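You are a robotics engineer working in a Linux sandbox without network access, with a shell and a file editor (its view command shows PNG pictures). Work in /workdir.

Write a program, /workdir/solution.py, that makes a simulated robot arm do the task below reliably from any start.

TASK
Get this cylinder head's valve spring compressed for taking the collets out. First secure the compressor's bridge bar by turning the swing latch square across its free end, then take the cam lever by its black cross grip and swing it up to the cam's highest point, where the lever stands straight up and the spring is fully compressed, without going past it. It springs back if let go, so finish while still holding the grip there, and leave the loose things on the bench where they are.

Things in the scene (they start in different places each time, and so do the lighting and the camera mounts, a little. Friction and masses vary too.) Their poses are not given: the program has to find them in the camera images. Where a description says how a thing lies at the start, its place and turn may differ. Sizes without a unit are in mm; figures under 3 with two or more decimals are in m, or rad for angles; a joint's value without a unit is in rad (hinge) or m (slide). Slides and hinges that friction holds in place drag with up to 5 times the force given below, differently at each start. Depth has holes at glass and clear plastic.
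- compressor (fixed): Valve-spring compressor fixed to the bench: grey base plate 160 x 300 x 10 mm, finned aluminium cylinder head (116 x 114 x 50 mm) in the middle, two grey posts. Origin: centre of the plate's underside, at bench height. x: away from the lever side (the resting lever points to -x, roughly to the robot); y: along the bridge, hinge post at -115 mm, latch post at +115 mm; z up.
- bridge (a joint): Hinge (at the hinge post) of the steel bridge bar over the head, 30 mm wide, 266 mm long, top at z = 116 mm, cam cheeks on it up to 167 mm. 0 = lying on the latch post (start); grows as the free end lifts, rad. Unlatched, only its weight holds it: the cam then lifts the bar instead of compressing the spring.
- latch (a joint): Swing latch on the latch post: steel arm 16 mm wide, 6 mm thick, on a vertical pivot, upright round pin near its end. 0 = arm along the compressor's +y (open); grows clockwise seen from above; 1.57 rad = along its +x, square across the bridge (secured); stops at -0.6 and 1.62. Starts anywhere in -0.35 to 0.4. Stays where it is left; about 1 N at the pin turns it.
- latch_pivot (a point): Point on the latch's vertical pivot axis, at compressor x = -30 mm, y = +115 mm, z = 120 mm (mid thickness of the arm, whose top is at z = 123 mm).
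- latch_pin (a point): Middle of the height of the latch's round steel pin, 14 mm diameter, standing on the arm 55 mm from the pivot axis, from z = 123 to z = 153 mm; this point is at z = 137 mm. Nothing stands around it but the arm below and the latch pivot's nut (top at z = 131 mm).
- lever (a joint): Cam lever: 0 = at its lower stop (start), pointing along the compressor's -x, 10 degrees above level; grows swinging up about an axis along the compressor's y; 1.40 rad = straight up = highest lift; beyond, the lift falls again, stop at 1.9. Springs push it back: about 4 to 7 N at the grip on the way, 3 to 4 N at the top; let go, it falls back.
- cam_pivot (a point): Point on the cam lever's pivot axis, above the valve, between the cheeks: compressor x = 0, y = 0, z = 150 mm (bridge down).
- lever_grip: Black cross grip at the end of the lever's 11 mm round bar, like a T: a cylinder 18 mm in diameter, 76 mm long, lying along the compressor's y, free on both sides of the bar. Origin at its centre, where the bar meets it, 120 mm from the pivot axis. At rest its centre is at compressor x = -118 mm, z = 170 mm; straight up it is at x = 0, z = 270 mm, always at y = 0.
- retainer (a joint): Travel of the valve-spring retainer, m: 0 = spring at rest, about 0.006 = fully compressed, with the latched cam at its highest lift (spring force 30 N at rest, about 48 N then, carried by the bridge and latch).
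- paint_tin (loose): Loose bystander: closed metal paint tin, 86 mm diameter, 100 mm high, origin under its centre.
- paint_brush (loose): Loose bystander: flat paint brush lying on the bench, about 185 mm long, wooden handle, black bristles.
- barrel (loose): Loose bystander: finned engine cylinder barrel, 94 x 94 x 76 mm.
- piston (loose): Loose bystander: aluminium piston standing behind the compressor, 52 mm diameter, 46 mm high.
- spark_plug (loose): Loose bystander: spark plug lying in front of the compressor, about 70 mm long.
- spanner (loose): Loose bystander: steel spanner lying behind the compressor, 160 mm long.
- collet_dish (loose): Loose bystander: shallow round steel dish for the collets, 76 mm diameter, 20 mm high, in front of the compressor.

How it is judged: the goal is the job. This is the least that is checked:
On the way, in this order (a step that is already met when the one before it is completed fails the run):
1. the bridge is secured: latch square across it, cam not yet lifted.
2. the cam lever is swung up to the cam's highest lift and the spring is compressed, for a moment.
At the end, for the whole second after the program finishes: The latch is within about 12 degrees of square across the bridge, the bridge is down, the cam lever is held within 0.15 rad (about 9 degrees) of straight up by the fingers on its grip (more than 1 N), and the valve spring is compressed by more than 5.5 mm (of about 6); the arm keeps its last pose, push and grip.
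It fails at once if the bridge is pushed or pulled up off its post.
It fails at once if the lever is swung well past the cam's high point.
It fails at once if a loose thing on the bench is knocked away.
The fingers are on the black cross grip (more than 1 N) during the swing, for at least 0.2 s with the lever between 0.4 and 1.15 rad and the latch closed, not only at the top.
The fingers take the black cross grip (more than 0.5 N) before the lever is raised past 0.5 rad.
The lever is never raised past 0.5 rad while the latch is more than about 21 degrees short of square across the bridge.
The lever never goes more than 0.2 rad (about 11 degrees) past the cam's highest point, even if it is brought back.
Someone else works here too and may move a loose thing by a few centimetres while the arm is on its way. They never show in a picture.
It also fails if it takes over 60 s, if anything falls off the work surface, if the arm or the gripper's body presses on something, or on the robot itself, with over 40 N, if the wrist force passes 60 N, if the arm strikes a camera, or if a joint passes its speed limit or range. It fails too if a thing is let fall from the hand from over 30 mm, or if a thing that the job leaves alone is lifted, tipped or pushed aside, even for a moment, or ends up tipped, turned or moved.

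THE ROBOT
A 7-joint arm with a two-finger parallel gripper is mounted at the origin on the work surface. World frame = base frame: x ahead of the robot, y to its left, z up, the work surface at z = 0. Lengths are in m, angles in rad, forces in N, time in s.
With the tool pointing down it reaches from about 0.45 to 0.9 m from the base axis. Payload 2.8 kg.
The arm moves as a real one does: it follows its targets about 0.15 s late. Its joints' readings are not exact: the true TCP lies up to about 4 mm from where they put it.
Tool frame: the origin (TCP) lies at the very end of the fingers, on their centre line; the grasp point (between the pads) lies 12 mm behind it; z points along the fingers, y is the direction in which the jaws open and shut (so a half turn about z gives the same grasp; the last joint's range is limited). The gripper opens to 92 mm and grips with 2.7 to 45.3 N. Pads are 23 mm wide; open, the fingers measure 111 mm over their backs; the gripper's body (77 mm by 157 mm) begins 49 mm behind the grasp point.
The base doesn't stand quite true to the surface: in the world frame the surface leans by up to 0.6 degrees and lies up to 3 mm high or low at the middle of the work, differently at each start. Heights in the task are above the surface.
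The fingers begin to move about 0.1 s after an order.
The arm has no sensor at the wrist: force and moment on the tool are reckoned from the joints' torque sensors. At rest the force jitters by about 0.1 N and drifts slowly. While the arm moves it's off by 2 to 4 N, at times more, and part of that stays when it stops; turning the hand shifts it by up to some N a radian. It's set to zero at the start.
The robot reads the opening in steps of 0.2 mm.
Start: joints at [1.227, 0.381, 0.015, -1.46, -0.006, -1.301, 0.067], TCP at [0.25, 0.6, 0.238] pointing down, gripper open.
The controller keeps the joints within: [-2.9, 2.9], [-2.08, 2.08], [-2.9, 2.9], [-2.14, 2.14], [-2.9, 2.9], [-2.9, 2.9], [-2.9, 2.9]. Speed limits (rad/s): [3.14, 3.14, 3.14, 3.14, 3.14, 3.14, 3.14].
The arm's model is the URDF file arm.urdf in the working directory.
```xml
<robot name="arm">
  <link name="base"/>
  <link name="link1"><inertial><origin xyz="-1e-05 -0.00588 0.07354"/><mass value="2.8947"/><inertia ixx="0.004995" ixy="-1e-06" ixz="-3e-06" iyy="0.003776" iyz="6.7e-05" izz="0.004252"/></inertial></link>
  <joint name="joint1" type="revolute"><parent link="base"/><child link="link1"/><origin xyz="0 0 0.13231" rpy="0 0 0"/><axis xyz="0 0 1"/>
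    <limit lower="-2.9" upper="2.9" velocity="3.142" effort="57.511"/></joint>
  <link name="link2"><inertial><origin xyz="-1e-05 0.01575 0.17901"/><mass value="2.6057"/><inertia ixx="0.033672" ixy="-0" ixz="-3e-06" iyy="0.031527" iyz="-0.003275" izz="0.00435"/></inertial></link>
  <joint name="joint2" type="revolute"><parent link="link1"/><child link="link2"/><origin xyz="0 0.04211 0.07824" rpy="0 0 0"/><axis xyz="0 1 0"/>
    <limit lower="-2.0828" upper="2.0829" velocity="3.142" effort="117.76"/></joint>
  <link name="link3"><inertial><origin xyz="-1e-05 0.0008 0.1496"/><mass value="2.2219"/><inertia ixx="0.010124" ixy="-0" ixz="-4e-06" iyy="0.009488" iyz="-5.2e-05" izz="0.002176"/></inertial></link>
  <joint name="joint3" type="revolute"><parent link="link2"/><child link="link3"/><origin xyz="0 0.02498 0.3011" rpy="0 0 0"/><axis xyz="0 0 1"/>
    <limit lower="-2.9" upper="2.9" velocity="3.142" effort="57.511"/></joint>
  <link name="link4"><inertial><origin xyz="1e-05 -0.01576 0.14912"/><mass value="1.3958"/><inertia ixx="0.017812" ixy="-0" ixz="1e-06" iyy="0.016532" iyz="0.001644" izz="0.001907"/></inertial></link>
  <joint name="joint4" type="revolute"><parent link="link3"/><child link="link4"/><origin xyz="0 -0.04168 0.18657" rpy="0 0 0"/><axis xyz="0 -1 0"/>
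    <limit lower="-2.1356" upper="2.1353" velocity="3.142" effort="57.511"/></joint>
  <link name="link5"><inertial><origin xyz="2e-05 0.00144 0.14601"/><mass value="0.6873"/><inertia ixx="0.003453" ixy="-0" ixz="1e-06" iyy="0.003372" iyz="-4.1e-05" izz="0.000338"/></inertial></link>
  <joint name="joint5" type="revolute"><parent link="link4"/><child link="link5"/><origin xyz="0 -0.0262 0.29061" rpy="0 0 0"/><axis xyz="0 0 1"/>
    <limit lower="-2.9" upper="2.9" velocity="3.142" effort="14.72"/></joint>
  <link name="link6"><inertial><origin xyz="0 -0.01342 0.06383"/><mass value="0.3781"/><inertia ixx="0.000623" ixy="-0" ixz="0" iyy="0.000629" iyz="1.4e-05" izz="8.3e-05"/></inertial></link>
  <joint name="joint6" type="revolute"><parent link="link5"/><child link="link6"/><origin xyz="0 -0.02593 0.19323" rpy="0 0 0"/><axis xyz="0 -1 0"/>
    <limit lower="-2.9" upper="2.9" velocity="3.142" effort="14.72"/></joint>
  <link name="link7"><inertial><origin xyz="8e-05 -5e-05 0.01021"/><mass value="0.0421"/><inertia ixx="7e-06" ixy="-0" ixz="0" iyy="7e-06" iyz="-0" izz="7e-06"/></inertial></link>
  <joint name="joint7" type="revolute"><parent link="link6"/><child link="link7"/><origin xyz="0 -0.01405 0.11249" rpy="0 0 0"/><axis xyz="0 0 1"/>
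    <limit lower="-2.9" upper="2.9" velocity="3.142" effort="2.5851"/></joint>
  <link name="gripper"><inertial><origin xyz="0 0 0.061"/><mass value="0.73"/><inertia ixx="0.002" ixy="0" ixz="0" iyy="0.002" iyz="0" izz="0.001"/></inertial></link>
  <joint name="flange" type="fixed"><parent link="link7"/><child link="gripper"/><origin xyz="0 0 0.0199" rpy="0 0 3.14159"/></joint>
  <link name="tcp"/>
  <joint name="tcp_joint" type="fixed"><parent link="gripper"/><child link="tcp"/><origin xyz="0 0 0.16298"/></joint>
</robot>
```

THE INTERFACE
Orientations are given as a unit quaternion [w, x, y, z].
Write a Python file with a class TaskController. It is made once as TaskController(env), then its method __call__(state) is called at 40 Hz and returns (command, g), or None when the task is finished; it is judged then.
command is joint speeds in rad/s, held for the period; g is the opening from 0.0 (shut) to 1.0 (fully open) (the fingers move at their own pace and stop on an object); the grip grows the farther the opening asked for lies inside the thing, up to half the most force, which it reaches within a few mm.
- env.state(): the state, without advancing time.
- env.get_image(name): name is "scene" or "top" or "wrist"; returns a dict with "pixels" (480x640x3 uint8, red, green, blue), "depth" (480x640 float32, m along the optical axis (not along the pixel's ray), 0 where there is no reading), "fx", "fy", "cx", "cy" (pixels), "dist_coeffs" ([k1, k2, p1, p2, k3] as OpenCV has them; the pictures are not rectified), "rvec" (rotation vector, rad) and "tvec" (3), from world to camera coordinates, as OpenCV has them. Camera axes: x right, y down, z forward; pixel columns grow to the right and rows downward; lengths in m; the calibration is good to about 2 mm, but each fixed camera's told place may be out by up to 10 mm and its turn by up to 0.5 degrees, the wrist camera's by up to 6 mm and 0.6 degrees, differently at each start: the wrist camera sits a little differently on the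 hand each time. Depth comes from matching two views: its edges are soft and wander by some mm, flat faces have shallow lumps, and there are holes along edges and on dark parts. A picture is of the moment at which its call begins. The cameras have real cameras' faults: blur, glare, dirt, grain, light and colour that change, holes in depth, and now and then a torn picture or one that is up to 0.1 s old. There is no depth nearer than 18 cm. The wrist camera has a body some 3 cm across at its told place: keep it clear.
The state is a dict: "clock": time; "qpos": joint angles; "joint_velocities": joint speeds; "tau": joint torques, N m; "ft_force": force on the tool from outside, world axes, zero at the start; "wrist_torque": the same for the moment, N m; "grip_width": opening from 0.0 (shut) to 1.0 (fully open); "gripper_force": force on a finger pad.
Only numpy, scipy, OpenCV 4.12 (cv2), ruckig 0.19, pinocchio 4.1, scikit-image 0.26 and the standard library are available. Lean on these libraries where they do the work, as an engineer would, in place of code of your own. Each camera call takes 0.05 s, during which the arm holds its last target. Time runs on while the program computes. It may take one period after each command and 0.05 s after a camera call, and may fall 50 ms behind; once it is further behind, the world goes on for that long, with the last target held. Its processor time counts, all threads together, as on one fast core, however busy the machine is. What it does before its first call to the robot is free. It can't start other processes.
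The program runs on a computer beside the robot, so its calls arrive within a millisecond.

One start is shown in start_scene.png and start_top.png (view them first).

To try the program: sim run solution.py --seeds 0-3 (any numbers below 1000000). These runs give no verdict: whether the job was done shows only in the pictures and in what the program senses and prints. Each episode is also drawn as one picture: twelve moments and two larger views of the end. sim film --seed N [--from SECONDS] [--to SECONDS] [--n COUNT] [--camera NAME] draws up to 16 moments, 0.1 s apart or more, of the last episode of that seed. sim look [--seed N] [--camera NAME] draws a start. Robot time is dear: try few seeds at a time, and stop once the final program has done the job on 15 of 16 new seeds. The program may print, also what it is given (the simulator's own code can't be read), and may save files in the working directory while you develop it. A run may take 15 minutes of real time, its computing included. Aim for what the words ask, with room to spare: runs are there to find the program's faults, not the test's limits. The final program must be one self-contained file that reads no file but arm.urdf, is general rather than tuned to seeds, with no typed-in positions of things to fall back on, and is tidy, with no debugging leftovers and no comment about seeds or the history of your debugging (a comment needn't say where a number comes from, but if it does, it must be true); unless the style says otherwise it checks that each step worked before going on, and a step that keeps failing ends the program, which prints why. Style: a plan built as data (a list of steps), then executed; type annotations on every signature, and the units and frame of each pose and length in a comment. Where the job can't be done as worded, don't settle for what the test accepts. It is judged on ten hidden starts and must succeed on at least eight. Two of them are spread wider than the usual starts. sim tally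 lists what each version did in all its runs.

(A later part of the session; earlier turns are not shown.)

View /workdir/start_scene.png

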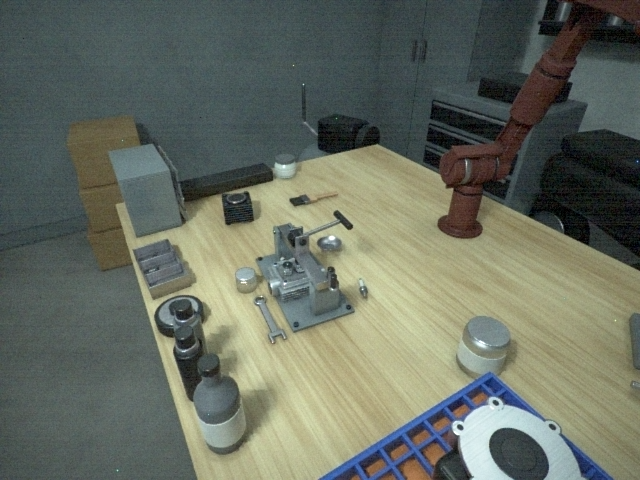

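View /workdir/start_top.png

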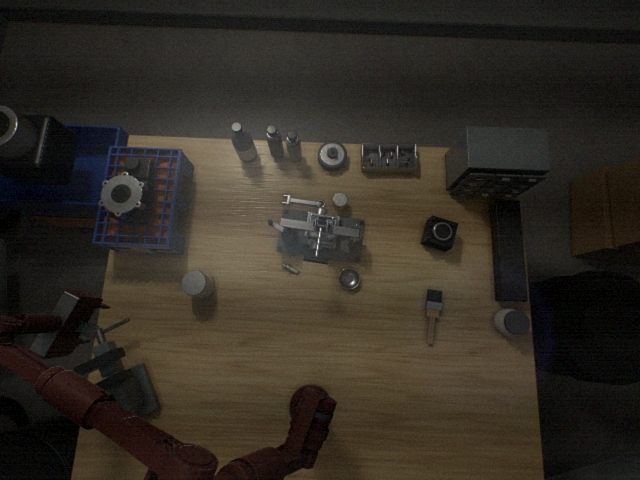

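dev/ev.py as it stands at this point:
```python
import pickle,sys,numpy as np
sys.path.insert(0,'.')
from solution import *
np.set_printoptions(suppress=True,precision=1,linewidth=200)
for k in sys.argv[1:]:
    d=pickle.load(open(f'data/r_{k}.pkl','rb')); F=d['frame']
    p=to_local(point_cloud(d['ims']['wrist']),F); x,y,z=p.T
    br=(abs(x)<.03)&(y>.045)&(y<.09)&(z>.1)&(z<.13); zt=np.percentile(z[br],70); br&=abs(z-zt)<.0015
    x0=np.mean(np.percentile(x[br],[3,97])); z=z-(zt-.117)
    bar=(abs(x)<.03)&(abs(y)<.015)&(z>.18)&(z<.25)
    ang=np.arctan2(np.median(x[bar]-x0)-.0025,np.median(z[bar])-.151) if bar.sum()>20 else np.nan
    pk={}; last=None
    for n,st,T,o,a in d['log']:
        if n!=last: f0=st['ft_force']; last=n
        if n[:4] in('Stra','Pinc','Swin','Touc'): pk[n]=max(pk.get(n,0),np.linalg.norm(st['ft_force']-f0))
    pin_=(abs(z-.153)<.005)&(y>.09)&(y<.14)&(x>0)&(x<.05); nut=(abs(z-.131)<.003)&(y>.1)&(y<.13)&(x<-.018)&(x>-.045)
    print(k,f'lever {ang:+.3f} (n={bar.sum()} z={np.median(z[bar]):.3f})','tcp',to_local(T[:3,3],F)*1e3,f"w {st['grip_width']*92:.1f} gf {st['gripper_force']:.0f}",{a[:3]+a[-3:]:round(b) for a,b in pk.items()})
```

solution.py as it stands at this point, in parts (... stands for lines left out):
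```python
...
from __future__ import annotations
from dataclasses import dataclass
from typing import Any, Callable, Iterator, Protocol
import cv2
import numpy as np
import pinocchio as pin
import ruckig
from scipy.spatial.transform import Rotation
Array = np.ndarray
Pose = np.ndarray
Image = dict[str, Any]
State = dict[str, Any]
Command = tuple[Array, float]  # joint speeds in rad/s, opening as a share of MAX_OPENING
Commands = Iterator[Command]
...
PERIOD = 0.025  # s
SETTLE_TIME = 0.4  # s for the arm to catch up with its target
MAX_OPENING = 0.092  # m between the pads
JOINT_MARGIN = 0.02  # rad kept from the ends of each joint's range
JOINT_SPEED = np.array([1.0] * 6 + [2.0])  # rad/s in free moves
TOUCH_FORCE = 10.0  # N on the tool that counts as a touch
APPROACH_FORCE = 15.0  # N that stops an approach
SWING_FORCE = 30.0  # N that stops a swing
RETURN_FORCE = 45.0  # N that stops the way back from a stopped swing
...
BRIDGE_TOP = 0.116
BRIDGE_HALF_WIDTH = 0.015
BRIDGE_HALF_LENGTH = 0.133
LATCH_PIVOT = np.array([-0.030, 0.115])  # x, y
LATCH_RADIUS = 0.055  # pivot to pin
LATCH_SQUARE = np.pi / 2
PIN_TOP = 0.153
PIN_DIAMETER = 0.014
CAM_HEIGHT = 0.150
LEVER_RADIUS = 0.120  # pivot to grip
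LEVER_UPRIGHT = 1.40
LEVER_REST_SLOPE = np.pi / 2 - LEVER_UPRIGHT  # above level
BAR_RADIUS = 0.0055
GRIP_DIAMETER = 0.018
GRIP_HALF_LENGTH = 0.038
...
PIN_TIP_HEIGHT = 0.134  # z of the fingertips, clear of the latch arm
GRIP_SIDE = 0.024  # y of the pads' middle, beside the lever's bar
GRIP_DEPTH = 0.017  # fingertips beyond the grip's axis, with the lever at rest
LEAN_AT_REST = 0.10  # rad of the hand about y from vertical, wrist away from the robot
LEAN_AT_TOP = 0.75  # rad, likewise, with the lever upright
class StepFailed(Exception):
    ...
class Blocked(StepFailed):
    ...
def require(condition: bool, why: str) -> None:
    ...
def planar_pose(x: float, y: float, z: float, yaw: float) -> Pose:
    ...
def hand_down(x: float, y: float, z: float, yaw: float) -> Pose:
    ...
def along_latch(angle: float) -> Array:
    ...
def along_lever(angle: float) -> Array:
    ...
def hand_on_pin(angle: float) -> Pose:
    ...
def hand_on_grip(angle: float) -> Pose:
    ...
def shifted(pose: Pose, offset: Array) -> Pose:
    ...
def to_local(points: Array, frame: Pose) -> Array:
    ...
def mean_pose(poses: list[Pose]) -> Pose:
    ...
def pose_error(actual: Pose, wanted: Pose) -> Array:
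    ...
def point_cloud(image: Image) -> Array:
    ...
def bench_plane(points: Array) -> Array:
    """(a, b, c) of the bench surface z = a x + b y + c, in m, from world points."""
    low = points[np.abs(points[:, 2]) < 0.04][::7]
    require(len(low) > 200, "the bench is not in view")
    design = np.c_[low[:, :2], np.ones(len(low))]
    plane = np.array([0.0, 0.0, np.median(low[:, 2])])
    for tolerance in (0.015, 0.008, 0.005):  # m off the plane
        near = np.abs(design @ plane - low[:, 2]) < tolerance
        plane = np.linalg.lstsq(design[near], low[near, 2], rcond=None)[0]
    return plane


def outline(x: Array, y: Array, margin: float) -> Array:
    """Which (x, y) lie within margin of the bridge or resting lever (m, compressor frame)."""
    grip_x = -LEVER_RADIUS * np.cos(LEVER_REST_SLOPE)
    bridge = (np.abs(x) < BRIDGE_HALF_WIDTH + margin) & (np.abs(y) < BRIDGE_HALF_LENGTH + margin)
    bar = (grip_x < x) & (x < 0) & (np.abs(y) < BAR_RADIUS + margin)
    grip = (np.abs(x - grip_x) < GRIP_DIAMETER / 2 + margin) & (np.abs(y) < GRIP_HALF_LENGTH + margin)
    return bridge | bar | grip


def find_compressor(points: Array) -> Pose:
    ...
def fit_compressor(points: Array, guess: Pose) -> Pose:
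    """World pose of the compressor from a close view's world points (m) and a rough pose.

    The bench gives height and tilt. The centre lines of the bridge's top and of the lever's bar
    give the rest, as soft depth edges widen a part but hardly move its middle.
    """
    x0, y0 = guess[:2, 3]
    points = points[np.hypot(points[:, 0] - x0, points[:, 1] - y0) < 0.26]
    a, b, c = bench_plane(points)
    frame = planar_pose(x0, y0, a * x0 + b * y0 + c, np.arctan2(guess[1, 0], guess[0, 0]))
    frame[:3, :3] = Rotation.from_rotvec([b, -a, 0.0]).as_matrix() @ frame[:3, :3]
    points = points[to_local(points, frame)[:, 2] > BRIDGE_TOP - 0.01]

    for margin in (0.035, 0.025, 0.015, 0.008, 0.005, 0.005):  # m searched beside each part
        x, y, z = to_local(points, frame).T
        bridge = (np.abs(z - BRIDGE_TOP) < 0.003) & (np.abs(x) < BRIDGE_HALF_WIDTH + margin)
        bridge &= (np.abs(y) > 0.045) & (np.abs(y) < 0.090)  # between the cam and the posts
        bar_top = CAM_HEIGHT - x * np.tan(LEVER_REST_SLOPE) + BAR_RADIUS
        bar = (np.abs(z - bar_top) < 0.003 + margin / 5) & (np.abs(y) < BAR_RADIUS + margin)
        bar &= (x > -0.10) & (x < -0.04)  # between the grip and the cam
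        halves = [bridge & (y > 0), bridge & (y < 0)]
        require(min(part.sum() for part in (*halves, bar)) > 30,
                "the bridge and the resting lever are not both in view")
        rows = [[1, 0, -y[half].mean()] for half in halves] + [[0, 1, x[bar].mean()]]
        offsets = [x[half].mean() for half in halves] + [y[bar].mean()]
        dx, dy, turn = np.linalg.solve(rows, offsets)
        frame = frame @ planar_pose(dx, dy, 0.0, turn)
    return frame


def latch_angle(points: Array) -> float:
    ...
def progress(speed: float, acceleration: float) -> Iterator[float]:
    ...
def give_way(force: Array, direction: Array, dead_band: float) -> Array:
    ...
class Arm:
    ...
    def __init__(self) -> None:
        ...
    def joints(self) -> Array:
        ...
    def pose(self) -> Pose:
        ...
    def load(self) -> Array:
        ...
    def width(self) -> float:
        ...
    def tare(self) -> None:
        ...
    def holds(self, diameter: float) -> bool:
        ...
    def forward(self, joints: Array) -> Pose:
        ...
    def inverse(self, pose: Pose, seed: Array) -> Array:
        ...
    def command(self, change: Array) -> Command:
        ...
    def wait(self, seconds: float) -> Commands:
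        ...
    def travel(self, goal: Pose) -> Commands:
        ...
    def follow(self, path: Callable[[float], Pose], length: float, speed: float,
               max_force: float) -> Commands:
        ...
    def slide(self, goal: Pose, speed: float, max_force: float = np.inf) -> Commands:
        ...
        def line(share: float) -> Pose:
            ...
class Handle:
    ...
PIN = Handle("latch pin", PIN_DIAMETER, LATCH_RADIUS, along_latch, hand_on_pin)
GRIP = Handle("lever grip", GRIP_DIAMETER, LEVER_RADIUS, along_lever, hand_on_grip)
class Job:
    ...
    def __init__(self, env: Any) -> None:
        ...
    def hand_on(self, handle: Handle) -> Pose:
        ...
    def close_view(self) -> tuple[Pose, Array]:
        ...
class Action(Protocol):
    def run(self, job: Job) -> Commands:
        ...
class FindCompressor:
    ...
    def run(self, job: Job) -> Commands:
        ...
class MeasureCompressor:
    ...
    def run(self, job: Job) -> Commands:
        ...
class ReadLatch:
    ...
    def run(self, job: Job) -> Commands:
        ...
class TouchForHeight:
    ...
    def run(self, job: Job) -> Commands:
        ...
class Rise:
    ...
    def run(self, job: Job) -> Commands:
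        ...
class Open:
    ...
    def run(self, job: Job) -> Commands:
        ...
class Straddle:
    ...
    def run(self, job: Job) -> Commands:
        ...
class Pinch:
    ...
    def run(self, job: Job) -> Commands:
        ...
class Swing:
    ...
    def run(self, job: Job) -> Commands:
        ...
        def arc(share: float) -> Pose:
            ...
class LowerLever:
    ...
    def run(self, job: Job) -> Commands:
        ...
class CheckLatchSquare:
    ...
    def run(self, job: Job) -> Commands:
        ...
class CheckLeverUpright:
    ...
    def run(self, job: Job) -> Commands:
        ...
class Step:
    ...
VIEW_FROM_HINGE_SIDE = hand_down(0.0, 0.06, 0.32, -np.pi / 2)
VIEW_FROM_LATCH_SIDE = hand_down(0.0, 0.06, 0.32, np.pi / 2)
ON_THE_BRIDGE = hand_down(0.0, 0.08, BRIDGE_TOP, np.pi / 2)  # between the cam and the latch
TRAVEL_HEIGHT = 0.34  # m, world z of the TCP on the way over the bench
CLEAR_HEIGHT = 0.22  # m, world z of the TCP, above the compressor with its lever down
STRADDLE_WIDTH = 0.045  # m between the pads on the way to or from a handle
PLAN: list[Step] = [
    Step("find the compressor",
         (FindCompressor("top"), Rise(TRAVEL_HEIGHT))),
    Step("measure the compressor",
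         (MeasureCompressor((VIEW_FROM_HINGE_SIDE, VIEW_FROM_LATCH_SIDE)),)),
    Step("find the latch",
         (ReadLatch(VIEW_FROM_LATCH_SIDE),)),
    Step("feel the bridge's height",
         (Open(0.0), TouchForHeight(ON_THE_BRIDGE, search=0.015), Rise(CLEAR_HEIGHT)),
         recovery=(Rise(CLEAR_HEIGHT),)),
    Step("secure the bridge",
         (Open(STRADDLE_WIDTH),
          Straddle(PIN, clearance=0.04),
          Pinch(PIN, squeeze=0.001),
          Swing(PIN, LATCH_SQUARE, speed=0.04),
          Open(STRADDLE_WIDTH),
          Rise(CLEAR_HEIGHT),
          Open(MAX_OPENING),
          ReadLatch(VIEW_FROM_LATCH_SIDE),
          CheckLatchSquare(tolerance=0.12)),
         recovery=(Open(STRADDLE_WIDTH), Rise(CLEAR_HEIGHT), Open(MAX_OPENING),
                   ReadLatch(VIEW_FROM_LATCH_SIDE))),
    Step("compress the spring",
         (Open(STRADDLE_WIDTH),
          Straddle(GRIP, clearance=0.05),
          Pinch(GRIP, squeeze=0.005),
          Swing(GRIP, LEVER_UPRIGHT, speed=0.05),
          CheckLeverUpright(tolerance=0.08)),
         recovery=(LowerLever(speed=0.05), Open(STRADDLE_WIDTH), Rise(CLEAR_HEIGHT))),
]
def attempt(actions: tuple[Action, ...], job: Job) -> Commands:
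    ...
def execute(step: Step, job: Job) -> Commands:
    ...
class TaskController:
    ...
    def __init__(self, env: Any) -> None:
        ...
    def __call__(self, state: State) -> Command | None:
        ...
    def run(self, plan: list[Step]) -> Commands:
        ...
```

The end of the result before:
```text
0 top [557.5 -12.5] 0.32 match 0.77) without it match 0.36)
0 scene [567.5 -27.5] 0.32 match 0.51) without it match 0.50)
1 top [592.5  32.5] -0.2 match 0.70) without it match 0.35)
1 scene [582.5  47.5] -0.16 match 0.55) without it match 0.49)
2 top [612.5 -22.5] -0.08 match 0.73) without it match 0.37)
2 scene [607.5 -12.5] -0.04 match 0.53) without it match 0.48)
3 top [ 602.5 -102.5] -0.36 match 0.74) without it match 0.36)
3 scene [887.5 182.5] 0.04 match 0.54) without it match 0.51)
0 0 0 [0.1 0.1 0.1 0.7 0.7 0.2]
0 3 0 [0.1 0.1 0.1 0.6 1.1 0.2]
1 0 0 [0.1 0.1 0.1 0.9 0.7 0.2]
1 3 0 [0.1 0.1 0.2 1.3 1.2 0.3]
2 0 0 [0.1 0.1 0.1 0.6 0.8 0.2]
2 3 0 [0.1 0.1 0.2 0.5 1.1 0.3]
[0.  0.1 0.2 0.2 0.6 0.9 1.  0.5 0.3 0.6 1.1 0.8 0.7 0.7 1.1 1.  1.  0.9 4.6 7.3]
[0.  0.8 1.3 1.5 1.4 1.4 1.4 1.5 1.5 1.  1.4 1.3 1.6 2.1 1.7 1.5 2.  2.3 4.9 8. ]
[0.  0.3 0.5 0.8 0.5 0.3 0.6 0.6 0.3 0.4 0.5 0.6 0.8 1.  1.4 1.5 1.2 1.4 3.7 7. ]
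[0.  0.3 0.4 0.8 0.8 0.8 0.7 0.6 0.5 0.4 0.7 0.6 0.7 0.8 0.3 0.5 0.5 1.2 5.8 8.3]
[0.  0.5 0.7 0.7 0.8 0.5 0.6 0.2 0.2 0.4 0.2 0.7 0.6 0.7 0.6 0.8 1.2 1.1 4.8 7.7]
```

```bash
cd /workdir; (cat solution.py dev/tail.py; cat <<'E'

_run = Swing.run; _seen = set()
def _faulty(self, job):
    if self.handle not in _seen:
        _seen.add(self.handle)
        self = Swing(PIN, 1.1, .04) if self.handle is PIN else Swing(GRIP, 1.4, .05, 10.0)
    return _run(self, job)
Swing.run = _faulty
E
) > dev/fault.py; sim run dev/fault.py --seeds 5 | tee out.txt; python dev/ev.py $(grep saved out.txt | awk '{print $2}'); awk 'length>100{print FILENAME": "FNR": "length}' solution.py; sed -n '1,125p;255,$p' solution.py
```

```text
seed 5: ran (58.51 s, 0.16 s of it while the program computed)
  peaks (forces smoothed over 0.04 s; joint_speed as a share of its limit): {'wrist_N': 15.59, 'joint_speed': 0.64}
  printed:
      1.7 s  done: find the compressor
       frame [540.8 -32.7  -3.8] -0.17
      6.6 s  done: measure the compressor
       latch -0.326
      7.4 s  done: find the latch
       frame [540.8 -32.7  -0.6] -0.17
     12.5 s  done: feel the bridge's height
       latch 1.13
    secure the bridge: attempt 1 failed: the latch stands at 1.13 rad
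       latch 1.118
       latch 1.591
     37.9 s  done: secure the bridge
    compress the spring: attempt 1 failed: the hand met 10 N
     57.0 s  done: compress the spring
    saved 836c
seed 5 drawn, picture: /workdir/pics/film_16_5.png
1 run
836c lever -0.002 (n=1472 z=0.208) tcp [ -5.4  24.3 263.2] w 17.8 gf 23 {'Tought': 12, 'Strpin': 5, 'Pinpin': 2, 'Swipin': 6, 'Strrip': 5, 'Pinrip': 5, 'Swirip': 14}
solution.py: 179: 102
solution.py: 336: 103
solution.py: 401: 103
solution.py: 492: 103
solution.py: 563: 103
solution.py: 591: 103
"""Latch a valve-spring compressor's bridge, then swing its cam lever upright and hold it.

The job is the list PLAN near the end of this file; TaskController executes it.

Units are m, rad, N and s throughout. Frames:
  world       the robot's base: x ahead, y left, z up.
  compressor  origin under the middle of the base plate; x away from the resting lever,
              y along the bridge towards the latch, z up from the bench.
  tool        origin at the fingertips (TCP), z along the fingers, y across the jaws.
A Pose is a 4x4 matrix whose translation is in m.
"""
from __future__ import annotations

from dataclasses import dataclass
from typing import Any, Callable, Iterator, Protocol

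import cv2
import numpy as np
import pinocchio as pin
import ruckig
from scipy.spatial.transform import Rotation

Array = np.ndarray
Pose = np.ndarray
Image = dict[str, Any]
State = dict[str, Any]
Command = tuple[Array, float]  # joint speeds in rad/s, opening as a share of MAX_OPENING
Commands = Iterator[Command]

# The robot.
PERIOD = 0.025  # s
SETTLE_TIME = 0.4  # s for the arm to catch up with its target
MAX_OPENING = 0.092  # m between the pads
JOINT_MARGIN = 0.02  # rad kept from the ends of each joint's range
JOINT_SPEED = np.array([1.0] * 6 + [2.0])  # rad/s in free moves
TOUCH_FORCE = 10.0  # N on the tool that counts as a touch
APPROACH_FORCE = 15.0  # N that stops an approach
SWING_FORCE = 30.0  # N that stops a swing
RETURN_FORCE = 45.0  # N that stops the way back from a stopped swing

# The compressor: m, compressor frame; angles in rad.
BRIDGE_TOP = 0.116
BRIDGE_HALF_WIDTH = 0.015
BRIDGE_HALF_LENGTH = 0.133
LATCH_PIVOT = np.array([-0.030, 0.115])  # x, y
LATCH_RADIUS = 0.055  # pivot to pin
LATCH_SQUARE = np.pi / 2
PIN_TOP = 0.153
PIN_DIAMETER = 0.014
CAM_HEIGHT = 0.150
LEVER_RADIUS = 0.120  # pivot to grip
LEVER_UPRIGHT = 1.40
LEVER_REST_SLOPE = np.pi / 2 - LEVER_UPRIGHT  # above level
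BAR_RADIUS = 0.0055
GRIP_DIAMETER = 0.018
GRIP_HALF_LENGTH = 0.038

# Where the fingers take hold: m, compressor frame.
PIN_TIP_HEIGHT = 0.134  # z of the fingertips, clear of the latch arm
GRIP_SIDE = 0.024  # y of the pads' middle, beside the lever's bar
GRIP_DEPTH = 0.017  # fingertips beyond the grip's axis, with the lever at rest
LEAN_AT_REST = 0.10  # rad of the hand about y from vertical, wrist away from the robot
LEAN_AT_TOP = 0.75  # rad, likewise, with the lever upright


class StepFailed(Exception):
    """An action's check did not pass; the message says why."""


class Blocked(StepFailed):
    """A move met more force than it was allowed."""


def require(condition: bool, why: str) -> None:
    if not condition:
        raise StepFailed(why)


# ---------------------------------------------------------------- geometry


def planar_pose(x: float, y: float, z: float, yaw: float) -> Pose:
    """Frame at (x, y, z) m of its parent frame, turned by yaw rad about the parent's z."""
    pose = np.eye(4)
    pose[:3, :3] = Rotation.from_euler("z", yaw).as_matrix()
    pose[:3, 3] = x, y, z
    return pose


def hand_down(x: float, y: float, z: float, yaw: float) -> Pose:
    """Tool pose pointing down: TCP at (x, y, z) m, tool x at yaw rad from the parent's x."""
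    return planar_pose(x, y, z, yaw) @ np.diag([1.0, -1.0, -1.0, 1.0])


def along_latch(angle: float) -> Array:
    """Unit vector (compressor frame) from the latch's pivot to its pin at an angle in rad."""
    return np.array([np.sin(angle), np.cos(angle), 0.0])


def along_lever(angle: float) -> Array:
    """Unit vector (compressor frame) from the cam's pivot to the grip at an angle in rad."""
    return np.array([-np.cos(LEVER_REST_SLOPE + angle), 0.0, np.sin(LEVER_REST_SLOPE + angle)])


def hand_on_pin(angle: float) -> Pose:
    """Tool pose (compressor frame) on the pin at a latch angle in rad, jaws along its path."""
    x, y = LATCH_PIVOT + LATCH_RADIUS * along_latch(angle)[:2]
    return hand_down(x, y, PIN_TIP_HEIGHT, np.pi / 2 - angle)


def hand_on_grip(angle: float) -> Pose:
    """Tool pose (compressor frame) on the grip at a lever angle in rad.

    The arm's reach lets the hand follow only part of the lever's turn. The rest rolls the round
    grip along the loaded pad towards the fingertips, and the pose allows for that.
    """
    followed = (LEAN_AT_TOP - LEAN_AT_REST) * angle / LEVER_UPRIGHT
    rolled = (angle - followed) * GRIP_DIAMETER / 2
    x, _, z = LEVER_RADIUS * along_lever(angle)
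    pose = hand_down(x, GRIP_SIDE, CAM_HEIGHT + z, np.pi / 2)
    pose[:3, :3] = Rotation.from_euler("y", LEAN_AT_REST + followed).as_matrix() @ pose[:3, :3]
    return shifted(pose, pose[:3, 2] * (GRIP_DEPTH - rolled))


def shifted(pose: Pose, offset: Array) -> Pose:
    request = ruckig.InputParameter(1)
    request.target_position = [1.0]
    request.current_position = [0.0]
    request.max_velocity = [speed]
    request.max_acceleration = [acceleration]
    request.max_jerk = [8 * acceleration]
    ramp = ruckig.Trajectory(1)
    ruckig.Ruckig(1).calculate(request, ramp)
    for time in np.arange(PERIOD, ramp.duration + PERIOD, PERIOD):
        yield ramp.at_time(min(time, ramp.duration))[0][0]


def give_way(force: Array, direction: Array, dead_band: float) -> Array:
    """One period's shift (m) along a unit direction, yielding to a force (N) beyond dead_band N.

    All vectors are in world axes.
    """
    give, max_speed = 0.001, 0.008  # m/s per N, m/s
    push = force @ direction
    speed = give * (push - np.clip(push, -dead_band, dead_band))
    return direction * np.clip(speed, -max_speed, max_speed) * PERIOD


class Arm:
    """Kinematics, readings and motions. Each motion is a generator of one command a period."""

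    def __init__(self) -> None:
        self.model = pin.buildModelFromUrdf("arm.urdf")
        self.data = self.model.createData()
        self.tcp = self.model.getFrameId("tcp")
        self.state: State = {}
        self.opening = MAX_OPENING  # m, as ordered
        self.force_at_tare = np.zeros(3)  # N, world axes

    @property
    def joints(self) -> Array:
        """Joint readings, rad."""
        return np.array(self.state["qpos"], dtype=float)

    @property
    def pose(self) -> Pose:
        """Tool pose in the world, from the joint readings."""
        return self.forward(self.joints)

    @property
    def load(self) -> Array:
        """Force on the tool since the last tare, N, world axes."""
        return self.state["ft_force"] - self.force_at_tare

    @property
    def width(self) -> float:
        """Gap between the pads, m."""
        return self.state["grip_width"] * MAX_OPENING

    def tare(self) -> None:
        """Zero the force reading, which drifts as the arm moves. The hand must be free."""
        self.force_at_tare = np.array(self.state["ft_force"], dtype=float)

    def holds(self, diameter: float) -> bool:
        """Whether the pads press on something of this diameter in m."""
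        return abs(self.width - diameter) < 0.003 and self.state["gripper_force"] > 1.5

    def forward(self, joints: Array) -> Pose:
        """Tool pose in the world at joint angles in rad."""
        pin.framesForwardKinematics(self.model, self.data, joints)
        return self.data.oMf[self.tcp].homogeneous.copy()

    def inverse(self, pose: Pose, seed: Array) -> Array:
        """Joint angles in rad, near seed, for a tool pose in the world."""
        joints = seed.copy()
        freedom = np.diag([1, 1, 0.02, 1, 1, 1, 1])  # a stiff joint 3 keeps the elbow up
        for _ in range(100):
            error = pose_error(self.forward(joints), pose)
            if np.linalg.norm(error) < 1e-6:
                break
            jacobian = pin.computeFrameJacobian(
                self.model, self.data, joints, self.tcp, pin.LOCAL_WORLD_ALIGNED)
            normal = jacobian @ freedom @ jacobian.T + 1e-6 * np.eye(6)
            step = freedom @ jacobian.T @ np.linalg.solve(normal, error)
            joints += step * min(1.0, 0.2 / np.abs(step).max())
        in_range = np.all(np.abs(joints) < self.model.upperPositionLimit - JOINT_MARGIN)
        require(np.linalg.norm(error) < 1e-4 and in_range, f"{pose[:3, 3].round(3)} m is out of reach")
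        return joints

    def command(self, change: Array) -> Command:
        """The command that changes the joint targets by this many rad in one period."""
        return change / PERIOD, self.opening / MAX_OPENING

    def wait(self, seconds: float) -> Commands:
        for _ in range(round(seconds / PERIOD)):
            yield self.command(np.zeros(7))

    def travel(self, goal: Pose) -> Commands:
        """Move through free space, in joint space, to a downward tool pose in the world."""
        start = self.joints
        seed = start.copy()
        seed[0] = np.arctan2(goal[1, 3], goal[0, 3])
        seed[6] = seed[0] - np.arctan2(goal[1, 0], goal[0, 0])
        change = self.inverse(goal, seed) - start
        speed = 1 / max(np.max(np.abs(change) / JOINT_SPEED), 0.01)
        done = 0.0
        for share in progress(speed, 2 * speed):
            yield self.command(change * (share - done))
            done = share
        yield from self.wait(SETTLE_TIME)

    def follow(self, path: Callable[[float], Pose], length: float, speed: float,
               max_force: float) -> Commands:
        """Follow world tool poses path(0..1), length m long, at up to speed m/s.

        Raises Blocked if the load on the tool passes max_force N.
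        """
        joints = self.joints
        rate = speed / max(length, 0.001)
        for share in progress(rate, 3 * rate):
            load = np.linalg.norm(self.load)
            if load > max_force:
                raise Blocked(f"the hand met {load:.0f} N")
            target = self.inverse(path(share), joints)
            yield self.command(target - joints)
            joints = target
        yield from self.wait(SETTLE_TIME)

    def slide(self, goal: Pose, speed: float, max_force: float = np.inf) -> Commands:
        """Move in a straight line to a tool pose in the world at up to speed m/s."""
        start = self.pose
        error = pose_error(start, goal)

        def line(share: float) -> Pose:
            pose = shifted(start, share * error[:3])
            pose[:3, :3] = pin.exp3(share * error[3:]) @ start[:3, :3]
            return pose

        yield from self.follow(line, float(np.linalg.norm(error[:3])), speed, max_force)


# ---------------------------------------------------------------- actions


@dataclass(frozen=True)
class Handle:
    """A round part that the fingers swing about a hinge."""

    name: str
    diameter: float  # m
    radius: float  # m from the hinge
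    spoke: Callable[[float], Array]  # hinge angle in rad -> direction from the hinge, compressor frame
    hand: Callable[[float], Pose]  # hinge angle in rad -> tool pose in the compressor frame


PIN = Handle("latch pin", PIN_DIAMETER, LATCH_RADIUS, along_latch, hand_on_pin)
GRIP = Handle("lever grip", GRIP_DIAMETER, LEVER_RADIUS, along_lever, hand_on_grip)


class Job:
    """What the actions share: the robot, and what is known of the compressor so far."""

    def __init__(self, env: Any) -> None:
        self.env = env
        self.arm = Arm()
        self.frame: Pose | None = None  # the compressor in the world
        self.angles: dict[Handle, float] = {}  # rad of each handle's hinge

    def hand_on(self, handle: Handle) -> Pose:
        """World tool pose that holds the handle where it now is."""
        return self.frame @ handle.hand(self.angles[handle])

    def close_view(self) -> tuple[Pose, Array]:
        """The compressor's world pose as the wrist camera sees it, and that view's points in
        the compressor frame (m), where the camera's mounting error drops out."""
        points = np.vstack([point_cloud(self.env.get_image("wrist"))[i::2] for i in range(2)])
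        frame = fit_compressor(points, self.frame)
        return frame, to_local(points, frame)


class Action(Protocol):
    def run(self, job: Job) -> Commands:
        """Yield commands until done; raise StepFailed if it did not work."""


@dataclass(frozen=True)
class FindCompressor:
    """Locate the compressor to a centimetre or two with a fixed camera."""

    camera: str

    def run(self, job: Job) -> Commands:
        job.frame = find_compressor(point_cloud(job.env.get_image(self.camera)))
        yield from job.arm.wait(PERIOD)


@dataclass(frozen=True)
class MeasureCompressor:
    """Locate it closely from views half a turn apart, whose mean is free of the sideways
    error in the wrist camera's mounting."""

    views: tuple[Pose, Pose]  # tool poses, compressor frame

    def run(self, job: Job) -> Commands:
        fits = []
        for view in self.views:
            yield from job.arm.travel(job.frame @ view)
            fits.append(job.close_view()[0])
        job.frame = mean_pose(fits)
        job.angles[GRIP] = 0.0  # the fit found the lever's bar at its resting slope
        gap = pose_error(*fits)
        require(np.linalg.norm(gap[:3]) < 0.028 and abs(gap[5]) < 0.03, "the two views disagree")


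@dataclass(frozen=True)
class ReadLatch:
    """Measure the latch's angle with the wrist camera."""

    view: Pose  # tool pose, compressor frame

    def run(self, job: Job) -> Commands:
        yield from job.arm.travel(job.frame @ self.view)
        job.angles[PIN] = latch_angle(job.close_view()[1])


@dataclass(frozen=True)
class TouchForHeight:
    """Correct the compressor's height, which carries the wrist camera's mounting error, by
    touching a level face with the shut fingertips."""

    spot: Pose  # tool pose on that face, compressor frame
    search: float  # m above and below it

    def run(self, job: Job) -> Commands:
        spot = job.frame @ self.spot
        down = spot[:3, 2]
        yield from job.arm.travel(shifted(spot, -self.search * down))
        job.arm.tare()
        try:
            yield from job.arm.slide(shifted(spot, self.search * down), 0.012, TOUCH_FORCE)
        except Blocked:
            lower = to_local(job.arm.pose[:3, 3], spot)[2]
            require(abs(lower) < 0.009, f"the touch came {lower * 1000:+.0f} mm from where it was due")
            job.frame = shifted(job.frame, lower * down)
        else:
            raise StepFailed("the fingertips touched nothing")


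@dataclass(frozen=True)
class Rise:
    """Lift the hand straight up."""

    height: float  # m, world z of the TCP

    def run(self, job: Job) -> Commands:
        goal = job.arm.pose
        goal[2, 3] = max(goal[2, 3], self.height)
        yield from job.arm.slide(goal, speed=0.15)


@dataclass(frozen=True)
class Open:
    """Open the jaws."""

    width: float  # m

    def run(self, job: Job) -> Commands:
        job.arm.opening = self.width
        for _ in range(round(2.0 / PERIOD)):
            if abs(job.arm.width - self.width) < 0.003:
                return
            yield from job.arm.wait(PERIOD)
        raise StepFailed("the jaws did not reach their opening")


@dataclass(frozen=True)
class Straddle:
    """Come down from above until the handle is between the open jaws."""

    handle: Handle
    clearance: float  # m back from the hold, along the tool's z, where the approach begins

    def run(self, job: Job) -> Commands:
        hold = job.hand_on(self.handle)
        yield from job.arm.travel(shifted(hold, -self.clearance * hold[:3, 2]))
        job.arm.tare()
        yield from job.arm.slide(hold, speed=0.04, max_force=APPROACH_FORCE)
        miss = np.linalg.norm(pose_error(job.arm.pose, hold)[:3])
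        require(miss < 0.005, f"the hand stopped {miss * 1000:.0f} mm from the {self.handle.name}")


@dataclass(frozen=True)
class Pinch:
    """Close the jaws slowly, letting the hand give way across them to centre on the handle."""

    handle: Handle
    squeeze: float  # m by which the ordered opening lies inside the handle

    def run(self, job: Job) -> Commands:
        arm = job.arm
        closing_speed = 0.012  # m/s
        joints, pose = arm.joints, arm.pose
        arm.tare()
        closed = self.handle.diameter - self.squeeze
        arm.opening = self.handle.diameter + 0.012
        duration = (arm.opening - closed) / closing_speed + 0.6  # s
        for _ in range(round(duration / PERIOD)):
            arm.opening = max(closed, arm.opening - closing_speed * PERIOD)
            pose = shifted(pose, give_way(arm.load, pose[:3, 1], dead_band=2.0))
            target = arm.inverse(pose, joints)
            yield arm.command(target - joints)
            joints = target
        require(arm.holds(self.handle.diameter),
                f"the jaws closed to {arm.width * 1000:.1f} mm and do not hold the {self.handle.name}")


@dataclass(frozen=True)
class Swing:
    """Carry the held handle along its arc, laid out from where the hand really took it.

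    The hand gives way towards or away from the hinge, so that it does not strain against it.
    """

    handle: Handle
    angle: float  # rad of its hinge to end at
    speed: float  # m/s along the arc
    max_force: float = SWING_FORCE  # N

    def run(self, job: Job) -> Commands:
        arm, handle = job.arm, self.handle
        start = job.angles[handle]
        offset = pose_error(job.hand_on(handle), arm.pose)[:3]  # m, world axes

        def arc(share: float) -> Pose:
            nonlocal offset
            require(arm.width > handle.diameter / 2, f"the {handle.name} slipped from the fingers")
            job.angles[handle] = start + share * (self.angle - start)
            spoke = job.frame[:3, :3] @ handle.spoke(job.angles[handle])
            offset = offset + give_way(arm.load, spoke, dead_band=3.0)
            return shifted(job.hand_on(handle), offset)

        yield from arm.follow(arc, handle.radius * abs(self.angle - start), self.speed, self.max_force)


@dataclass(frozen=True)
class LowerLever:
    """Bring the lever back to its stop if it is still held, so that it is not let fall."""

    speed: float  # m/s along the arc

    def run(self, job: Job) -> Commands:
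        if job.arm.holds(GRIP.diameter):
            yield from Swing(GRIP, 0.0, self.speed, RETURN_FORCE).run(job)
        job.angles[GRIP] = 0.0


@dataclass(frozen=True)
class CheckLatchSquare:
    """Check the angle last read from the latch."""

    tolerance: float  # rad

    def run(self, job: Job) -> Commands:
        angle = job.angles[PIN]
        require(abs(angle - LATCH_SQUARE) < self.tolerance, f"the latch stands at {angle:.2f} rad")
        yield from job.arm.wait(PERIOD)


@dataclass(frozen=True)
class CheckLeverUpright:
    """Check that the grip is held above the cam's pivot."""

    tolerance: float  # rad

    def run(self, job: Job) -> Commands:
        yield from job.arm.wait(SETTLE_TIME)
        require(job.arm.holds(GRIP.diameter), "the fingers have lost the lever's grip")
        beyond = to_local(job.arm.pose[:3, 3], job.frame) - GRIP.hand(LEVER_UPRIGHT)[:3, 3]
        past = beyond[0] / LEVER_RADIUS
        require(abs(past) < self.tolerance, f"the lever is {past:+.2f} rad from upright")


# ---------------------------------------------------------------- the plan


@dataclass(frozen=True)
class Step:
    name: str
    actions: tuple[Action, ...]
    recovery: tuple[Action, ...] = ()  # run after a failed attempt, before the next
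    attempts: int = 3


# Tool poses: m and rad, compressor frame.
VIEW_FROM_HINGE_SIDE = hand_down(0.0, 0.06, 0.32, -np.pi / 2)
VIEW_FROM_LATCH_SIDE = hand_down(0.0, 0.06, 0.32, np.pi / 2)
ON_THE_BRIDGE = hand_down(0.0, 0.08, BRIDGE_TOP, np.pi / 2)  # between the cam and the latch
TRAVEL_HEIGHT = 0.34  # m, world z of the TCP on the way over the bench
CLEAR_HEIGHT = 0.22  # m, world z of the TCP, above the compressor with its lever down
STRADDLE_WIDTH = 0.045  # m between the pads on the way to or from a handle

PLAN: list[Step] = [
    Step("find the compressor",
         (FindCompressor("top"), Rise(TRAVEL_HEIGHT))),
    Step("measure the compressor",
         (MeasureCompressor((VIEW_FROM_HINGE_SIDE, VIEW_FROM_LATCH_SIDE)),)),
    Step("find the latch",
         (ReadLatch(VIEW_FROM_LATCH_SIDE),)),
    Step("feel the bridge's height",
         (Open(0.0), TouchForHeight(ON_THE_BRIDGE, search=0.015), Rise(CLEAR_HEIGHT)),
         recovery=(Rise(CLEAR_HEIGHT),)),
    Step("secure the bridge",
         (Open(STRADDLE_WIDTH),
          Straddle(PIN, clearance=0.04),
          Pinch(PIN, squeeze=0.001),
          Swing(PIN, LATCH_SQUARE, speed=0.04),
          Open(STRADDLE_WIDTH),
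          Rise(CLEAR_HEIGHT),
          Open(MAX_OPENING),
          ReadLatch(VIEW_FROM_LATCH_SIDE),
          CheckLatchSquare(tolerance=0.12)),
         recovery=(Open(STRADDLE_WIDTH), Rise(CLEAR_HEIGHT), Open(MAX_OPENING),
                   ReadLatch(VIEW_FROM_LATCH_SIDE))),
    Step("compress the spring",
         (Open(STRADDLE_WIDTH),
          Straddle(GRIP, clearance=0.05),
          Pinch(GRIP, squeeze=0.005),
          Swing(GRIP, LEVER_UPRIGHT, speed=0.05),
          CheckLeverUpright(tolerance=0.08)),
         recovery=(LowerLever(speed=0.05), Open(STRADDLE_WIDTH), Rise(CLEAR_HEIGHT))),
]


def attempt(actions: tuple[Action, ...], job: Job) -> Commands:
    for action in actions:
        yield from action.run(job)


def execute(step: Step, job: Job) -> Commands:
    """Run a step until it works; raise StepFailed once its attempts are used up."""
    for number in range(1, step.attempts + 1):
        try:
            yield from attempt(step.actions, job)
            return
        except StepFailed as failure:
            if number == step.attempts:
                raise
            print(f"{step.name}: attempt {number} failed: {failure}")
        yield from job.arm.wait(SETTLE_TIME)
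        yield from attempt(step.recovery, job)


class TaskController:
    """Executes PLAN, one command at each call."""

    def __init__(self, env: Any) -> None:
        self.job = Job(env)
        self.commands = self.run(PLAN)

    def __call__(self, state: State) -> Command | None:
        self.job.arm.state = state
        return next(self.commands, None)

    def run(self, plan: list[Step]) -> Commands:
        for step in plan:
            try:
                yield from execute(step, self.job)
            except StepFailed as failure:
                print(f"Stopped: could not {step.name}: {failure}")
                return
            print(f"{self.job.arm.state['clock']:5.1f} s  done: {step.name}")
```

```bash
cd /workdir; python - <<'E'
import re
s=open('solution.py').read()
def rep(a,b):
    global s
    assert s.count(a)==1,a
    s=s.replace(a,b)
rep("LEAN_AT_REST = 0.10","LEAN_AT_REST = 0.20")
rep("LEAN_AT_TOP = 0.75","LEAN_AT_TOP = 0.82")
rep("import pinocchio as pin","import pinocchio")
s=re.sub(r"\bpin\.(?=[a-zA-Z])","pinocchio.",s)
rep('''    return np.r_[wanted[:3, 3] - actual[:3, 3], pinocchio.log3(wanted[:3, :3] @ actual[:3, :3].T)]''','''    turn = pinocchio.log3(wanted[:3, :3] @ actual[:3, :3].T)
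    return np.r_[wanted[:3, 3] - actual[:3, 3], turn]''')
rep('''    grip = (np.abs(x - grip_x) < GRIP_DIAMETER / 2 + margin) & (np.abs(y) < GRIP_HALF_LENGTH + margin)
''','''    grip = np.abs(x - grip_x) < GRIP_DIAMETER / 2 + margin
    grip &= np.abs(y) < GRIP_HALF_LENGTH + margin
''')
rep('''        require(np.linalg.norm(error) < 1e-4 and in_range, f"{pose[:3, 3].round(3)} m is out of reach")''','''        require(np.linalg.norm(error) < 1e-4 and in_range,
                f"{pose[:3, 3].round(3)} m is out of reach")''')
rep("# hinge angle in rad -> direction from the hinge, compressor frame","# hinge angle in rad -> unit vector in the compressor frame")
rep('''            lower = to_local(job.arm.pose[:3, 3], spot)[2]
            require(abs(lower) < 0.009, f"the touch came {lower * 1000:+.0f} mm from where it was due")''','''            lower = to_local(job.arm.pose[:3, 3], spot)[2]  # m below the expected face
            require(abs(lower) < 0.75 * self.search, f"the touch was {lower * 1000:+.0f} mm off")''')
rep('''            yield from job.arm.slide(shifted(spot, self.search * down), 0.012, TOUCH_FORCE)''','''            yield from job.arm.slide(shifted(spot, self.search * down),
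                                     speed=0.012, max_force=TOUCH_FORCE)''')
rep('''f"the jaws closed to {arm.width * 1000:.1f} mm and do not hold the {self.handle.name}")''','''f"the jaws, at {arm.width * 1000:.1f} mm, do not hold the {self.handle.name}")''')
rep('''        yield from arm.follow(arc, handle.radius * abs(self.angle - start), self.speed, self.max_force)''','''        length = handle.radius * abs(self.angle - start)  # m
        yield from arm.follow(arc, length, self.speed, self.max_force)''')
rep('''        gap = pose_error(*fits)
        require(np.linalg.norm(gap[:3]) < 0.028''','''        gap = pose_error(*fits)  # m and rad, world axes
        require(np.linalg.norm(gap[:3]) < 0.035''')
rep("points[:, 1] - y0) < 0.26]","points[:, 1] - y0) < 0.26]  # m around the guess")
rep("< 0.04][::7]","< 0.04][::7]  # m from the nominal surface")
rep("arm.opening = self.handle.diameter + 0.012","arm.opening = self.handle.diameter + 0.012  # m, where the slow closing begins")
rep("closed = self.handle.diameter - self.squeeze","closed = self.handle.diameter - self.squeeze  # m")
rep("pose_error(job.arm.pose, hold)[:3])","pose_error(job.arm.pose, hold)[:3])  # m")
rep("past = beyond[0] / LEVER_RADIUS","past = beyond[0] / LEVER_RADIUS  # rad")
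rep('''rad from upright")
''','''rad from upright")
        print(f"the lever is held {past:+.2f} rad from upright")
''')
rep('''{angle:.2f} rad")
''','''{angle:.2f} rad")
        print(f"the latch is secured at {angle:.2f} rad")
''')
rep('''    """Open the jaws."""''','''    """Set the gap between the empty jaws."""''')
s=s.replace("class Open:","class Jaws:"); s=re.sub(r"\bOpen\(","Jaws(",s)
rep('''class Step:
''','''class Step:
    """Actions that are run in order and, if one fails, tried again together."""

''')
rep("def attempt(actions: tuple[Action, ...], job: Job) -> Commands:\n","def attempt(actions: tuple[Action, ...], job: Job) -> Commands:\n    \"\"\"Run the actions in order.\"\"\"\n")
rep("        self.frame: Pose | None = None  # the compressor in the world","        self.frame: Pose | None = None  # the compressor's pose in the world")
rep('''    def close_view(self) -> tuple[Pose, Array]:
        """The compressor's world pose as the wrist camera sees it, and that view's points in
        the compressor frame (m), where the camera's mounting error drops out."""
''','''    def close_view(self) -> tuple[Pose, Array]:
        """The compressor's world pose as two wrist pictures show it, and their points in the
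        compressor frame (m), where the camera's mounting error drops out."""
''')
open('solution.py','w').write(s)
from solution import *
a=Arm()
for X in np.arange(.46,.75,.02):
  ok=0
  for Y in(-.18,0,.18):
   for yaw in(-.6,0,.6):
    q=np.array([0,.1,.02,-1.9,0,-1.1,-1.57]); F=planar_pose(X,Y,0,yaw)
    try:
        for T in [VIEW_FROM_HINGE_SIDE,VIEW_FROM_LATCH_SIDE,ON_THE_BRIDGE,hand_on_pin(-.45),hand_on_pin(1.57),hand_on_grip(0)]:
            G=F@T; q[0]=np.arctan2(G[1,3],G[0,3]); q[6]=q[0]-np.arctan2(G[1,0],G[0,0]); q=a.inverse(G,q)
        for t in np.linspace(0,1.4,15): q=a.inverse(F@hand_on_grip(t),q)
        ok+=1
    except StepFailed as e: pass
  print(round(X,2),ok,end='; ')
E
awk 'length>100{print FNR": "length}' solution.py; sim run solution.py --seeds 100-105 | tee f1.txt
```

```text
0.46 5; 0.48 5; 0.5 7; 0.52 7; 0.54 7; 0.56 9; 0.58 9; 0.6 9; 0.62 9; 0.64 9; 0.66 9; 0.68 9; 0.7 9; 0.72 6; 0.74 4; seed 100: ran (36.25 s, 0.1 s of it while the program computed)
  peaks (forces smoothed over 0.04 s; joint_speed as a share of its limit): {'wrist_N': 12.37, 'joint_speed': 0.65}
  printed:
      1.7 s  done: find the compressor
      6.6 s  done: measure the compressor
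      7.5 s  done: find the latch
     12.8 s  done: feel the bridge's height
    the latch is secured at 1.57 rad
     24.5 s  done: secure the bridge
    the lever is held +0.01 rad from upright
     35.0 s  done: compress the spring
seed 101: ran (37.35 s, 0.2 s of it while the program computed)
  peaks (forces smoothed over 0.04 s; joint_speed as a share of its limit): {'wrist_N': 14.66, 'joint_speed': 0.65}
  printed:
      1.8 s  done: find the compressor
      6.9 s  done: measure the compressor
      7.7 s  done: find the latch
     13.3 s  done: feel the bridge's height
    the latch is secured at 1.56 rad
     25.6 s  done: secure the bridge
    the lever is held +0.01 rad from upright
     36.0 s  done: compress the spring
seed 102: ran (36.18 s, 0.13 s of it while the program computed)
  peaks (forces smoothed over 0.04 s; joint_speed as a share of its limit): {'wrist_N': 12.38, 'joint_speed': 0.64}
  printed:
      1.8 s  done: find the compressor
      6.6 s  done: measure the compressor
      7.5 s  done: find the latch
     12.5 s  done: feel the bridge's height
    the latch is secured at 1.58 rad
     24.4 s  done: secure the bridge
    the lever is held +0.01 rad from upright
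     34.9 s  done: compress the spring
seed 103: ran (36.45 s, 0.07 s of it while the program computed)
  peaks (forces smoothed over 0.04 s; joint_speed as a share of its limit): {'wrist_N': 12.37, 'joint_speed': 0.65}
  printed:
      1.7 s  done: find the compressor
      6.7 s  done: measure the compressor
      7.6 s  done: find the latch
     12.9 s  done: feel the bridge's height
    the latch is secured at 1.57 rad
     24.8 s  done: secure the bridge
    the lever is held +0.02 rad from upright
     35.1 s  done: compress the spring
seed 104: ran (36.8 s, 0.1 s of it while the program computed)
  peaks (forces smoothed over 0.04 s; joint_speed as a share of its limit): {'wrist_N': 15.14, 'joint_speed': 0.65}
  printed:
      1.7 s  done: find the compressor
      6.6 s  done: measure the compressor
      7.4 s  done: find the latch
     12.8 s  done: feel the bridge's height
    the latch is secured at 1.57 rad
     25.0 s  done: secure the bridge
    the lever is held +0.01 rad from upright
     35.5 s  done: compress the spring
seed 105: ran (36.97 s, 0.14 s of it while the program computed)
  peaks (forces smoothed over 0.04 s; joint_speed as a share of its limit): {'wrist_N': 13.35, 'joint_speed': 0.65}
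  printed:
      1.8 s  done: find the compressor
      6.6 s  done: measure the compressor
      7.5 s  done: find the latch
     13.1 s  done: feel the bridge's height
    the latch is secured at 1.57 rad
     25.1 s  done: secure the bridge
    the lever is held +0.01 rad from upright
     35.7 s  done: compress the spring
seed 100 drawn, picture: /workdir/pics/film_22_100.png
seed 101 drawn, picture: /workdir/pics/film_22_101.png
seed 102 drawn, picture: /workdir/pics/film_22_102.png
seed 103 drawn, picture: /workdir/pics/film_22_103.png
seed 104 drawn, picture: /workdir/pics/film_22_104.png
seed 105 drawn, picture: /workdir/pics/film_22_105.png
6 run
```

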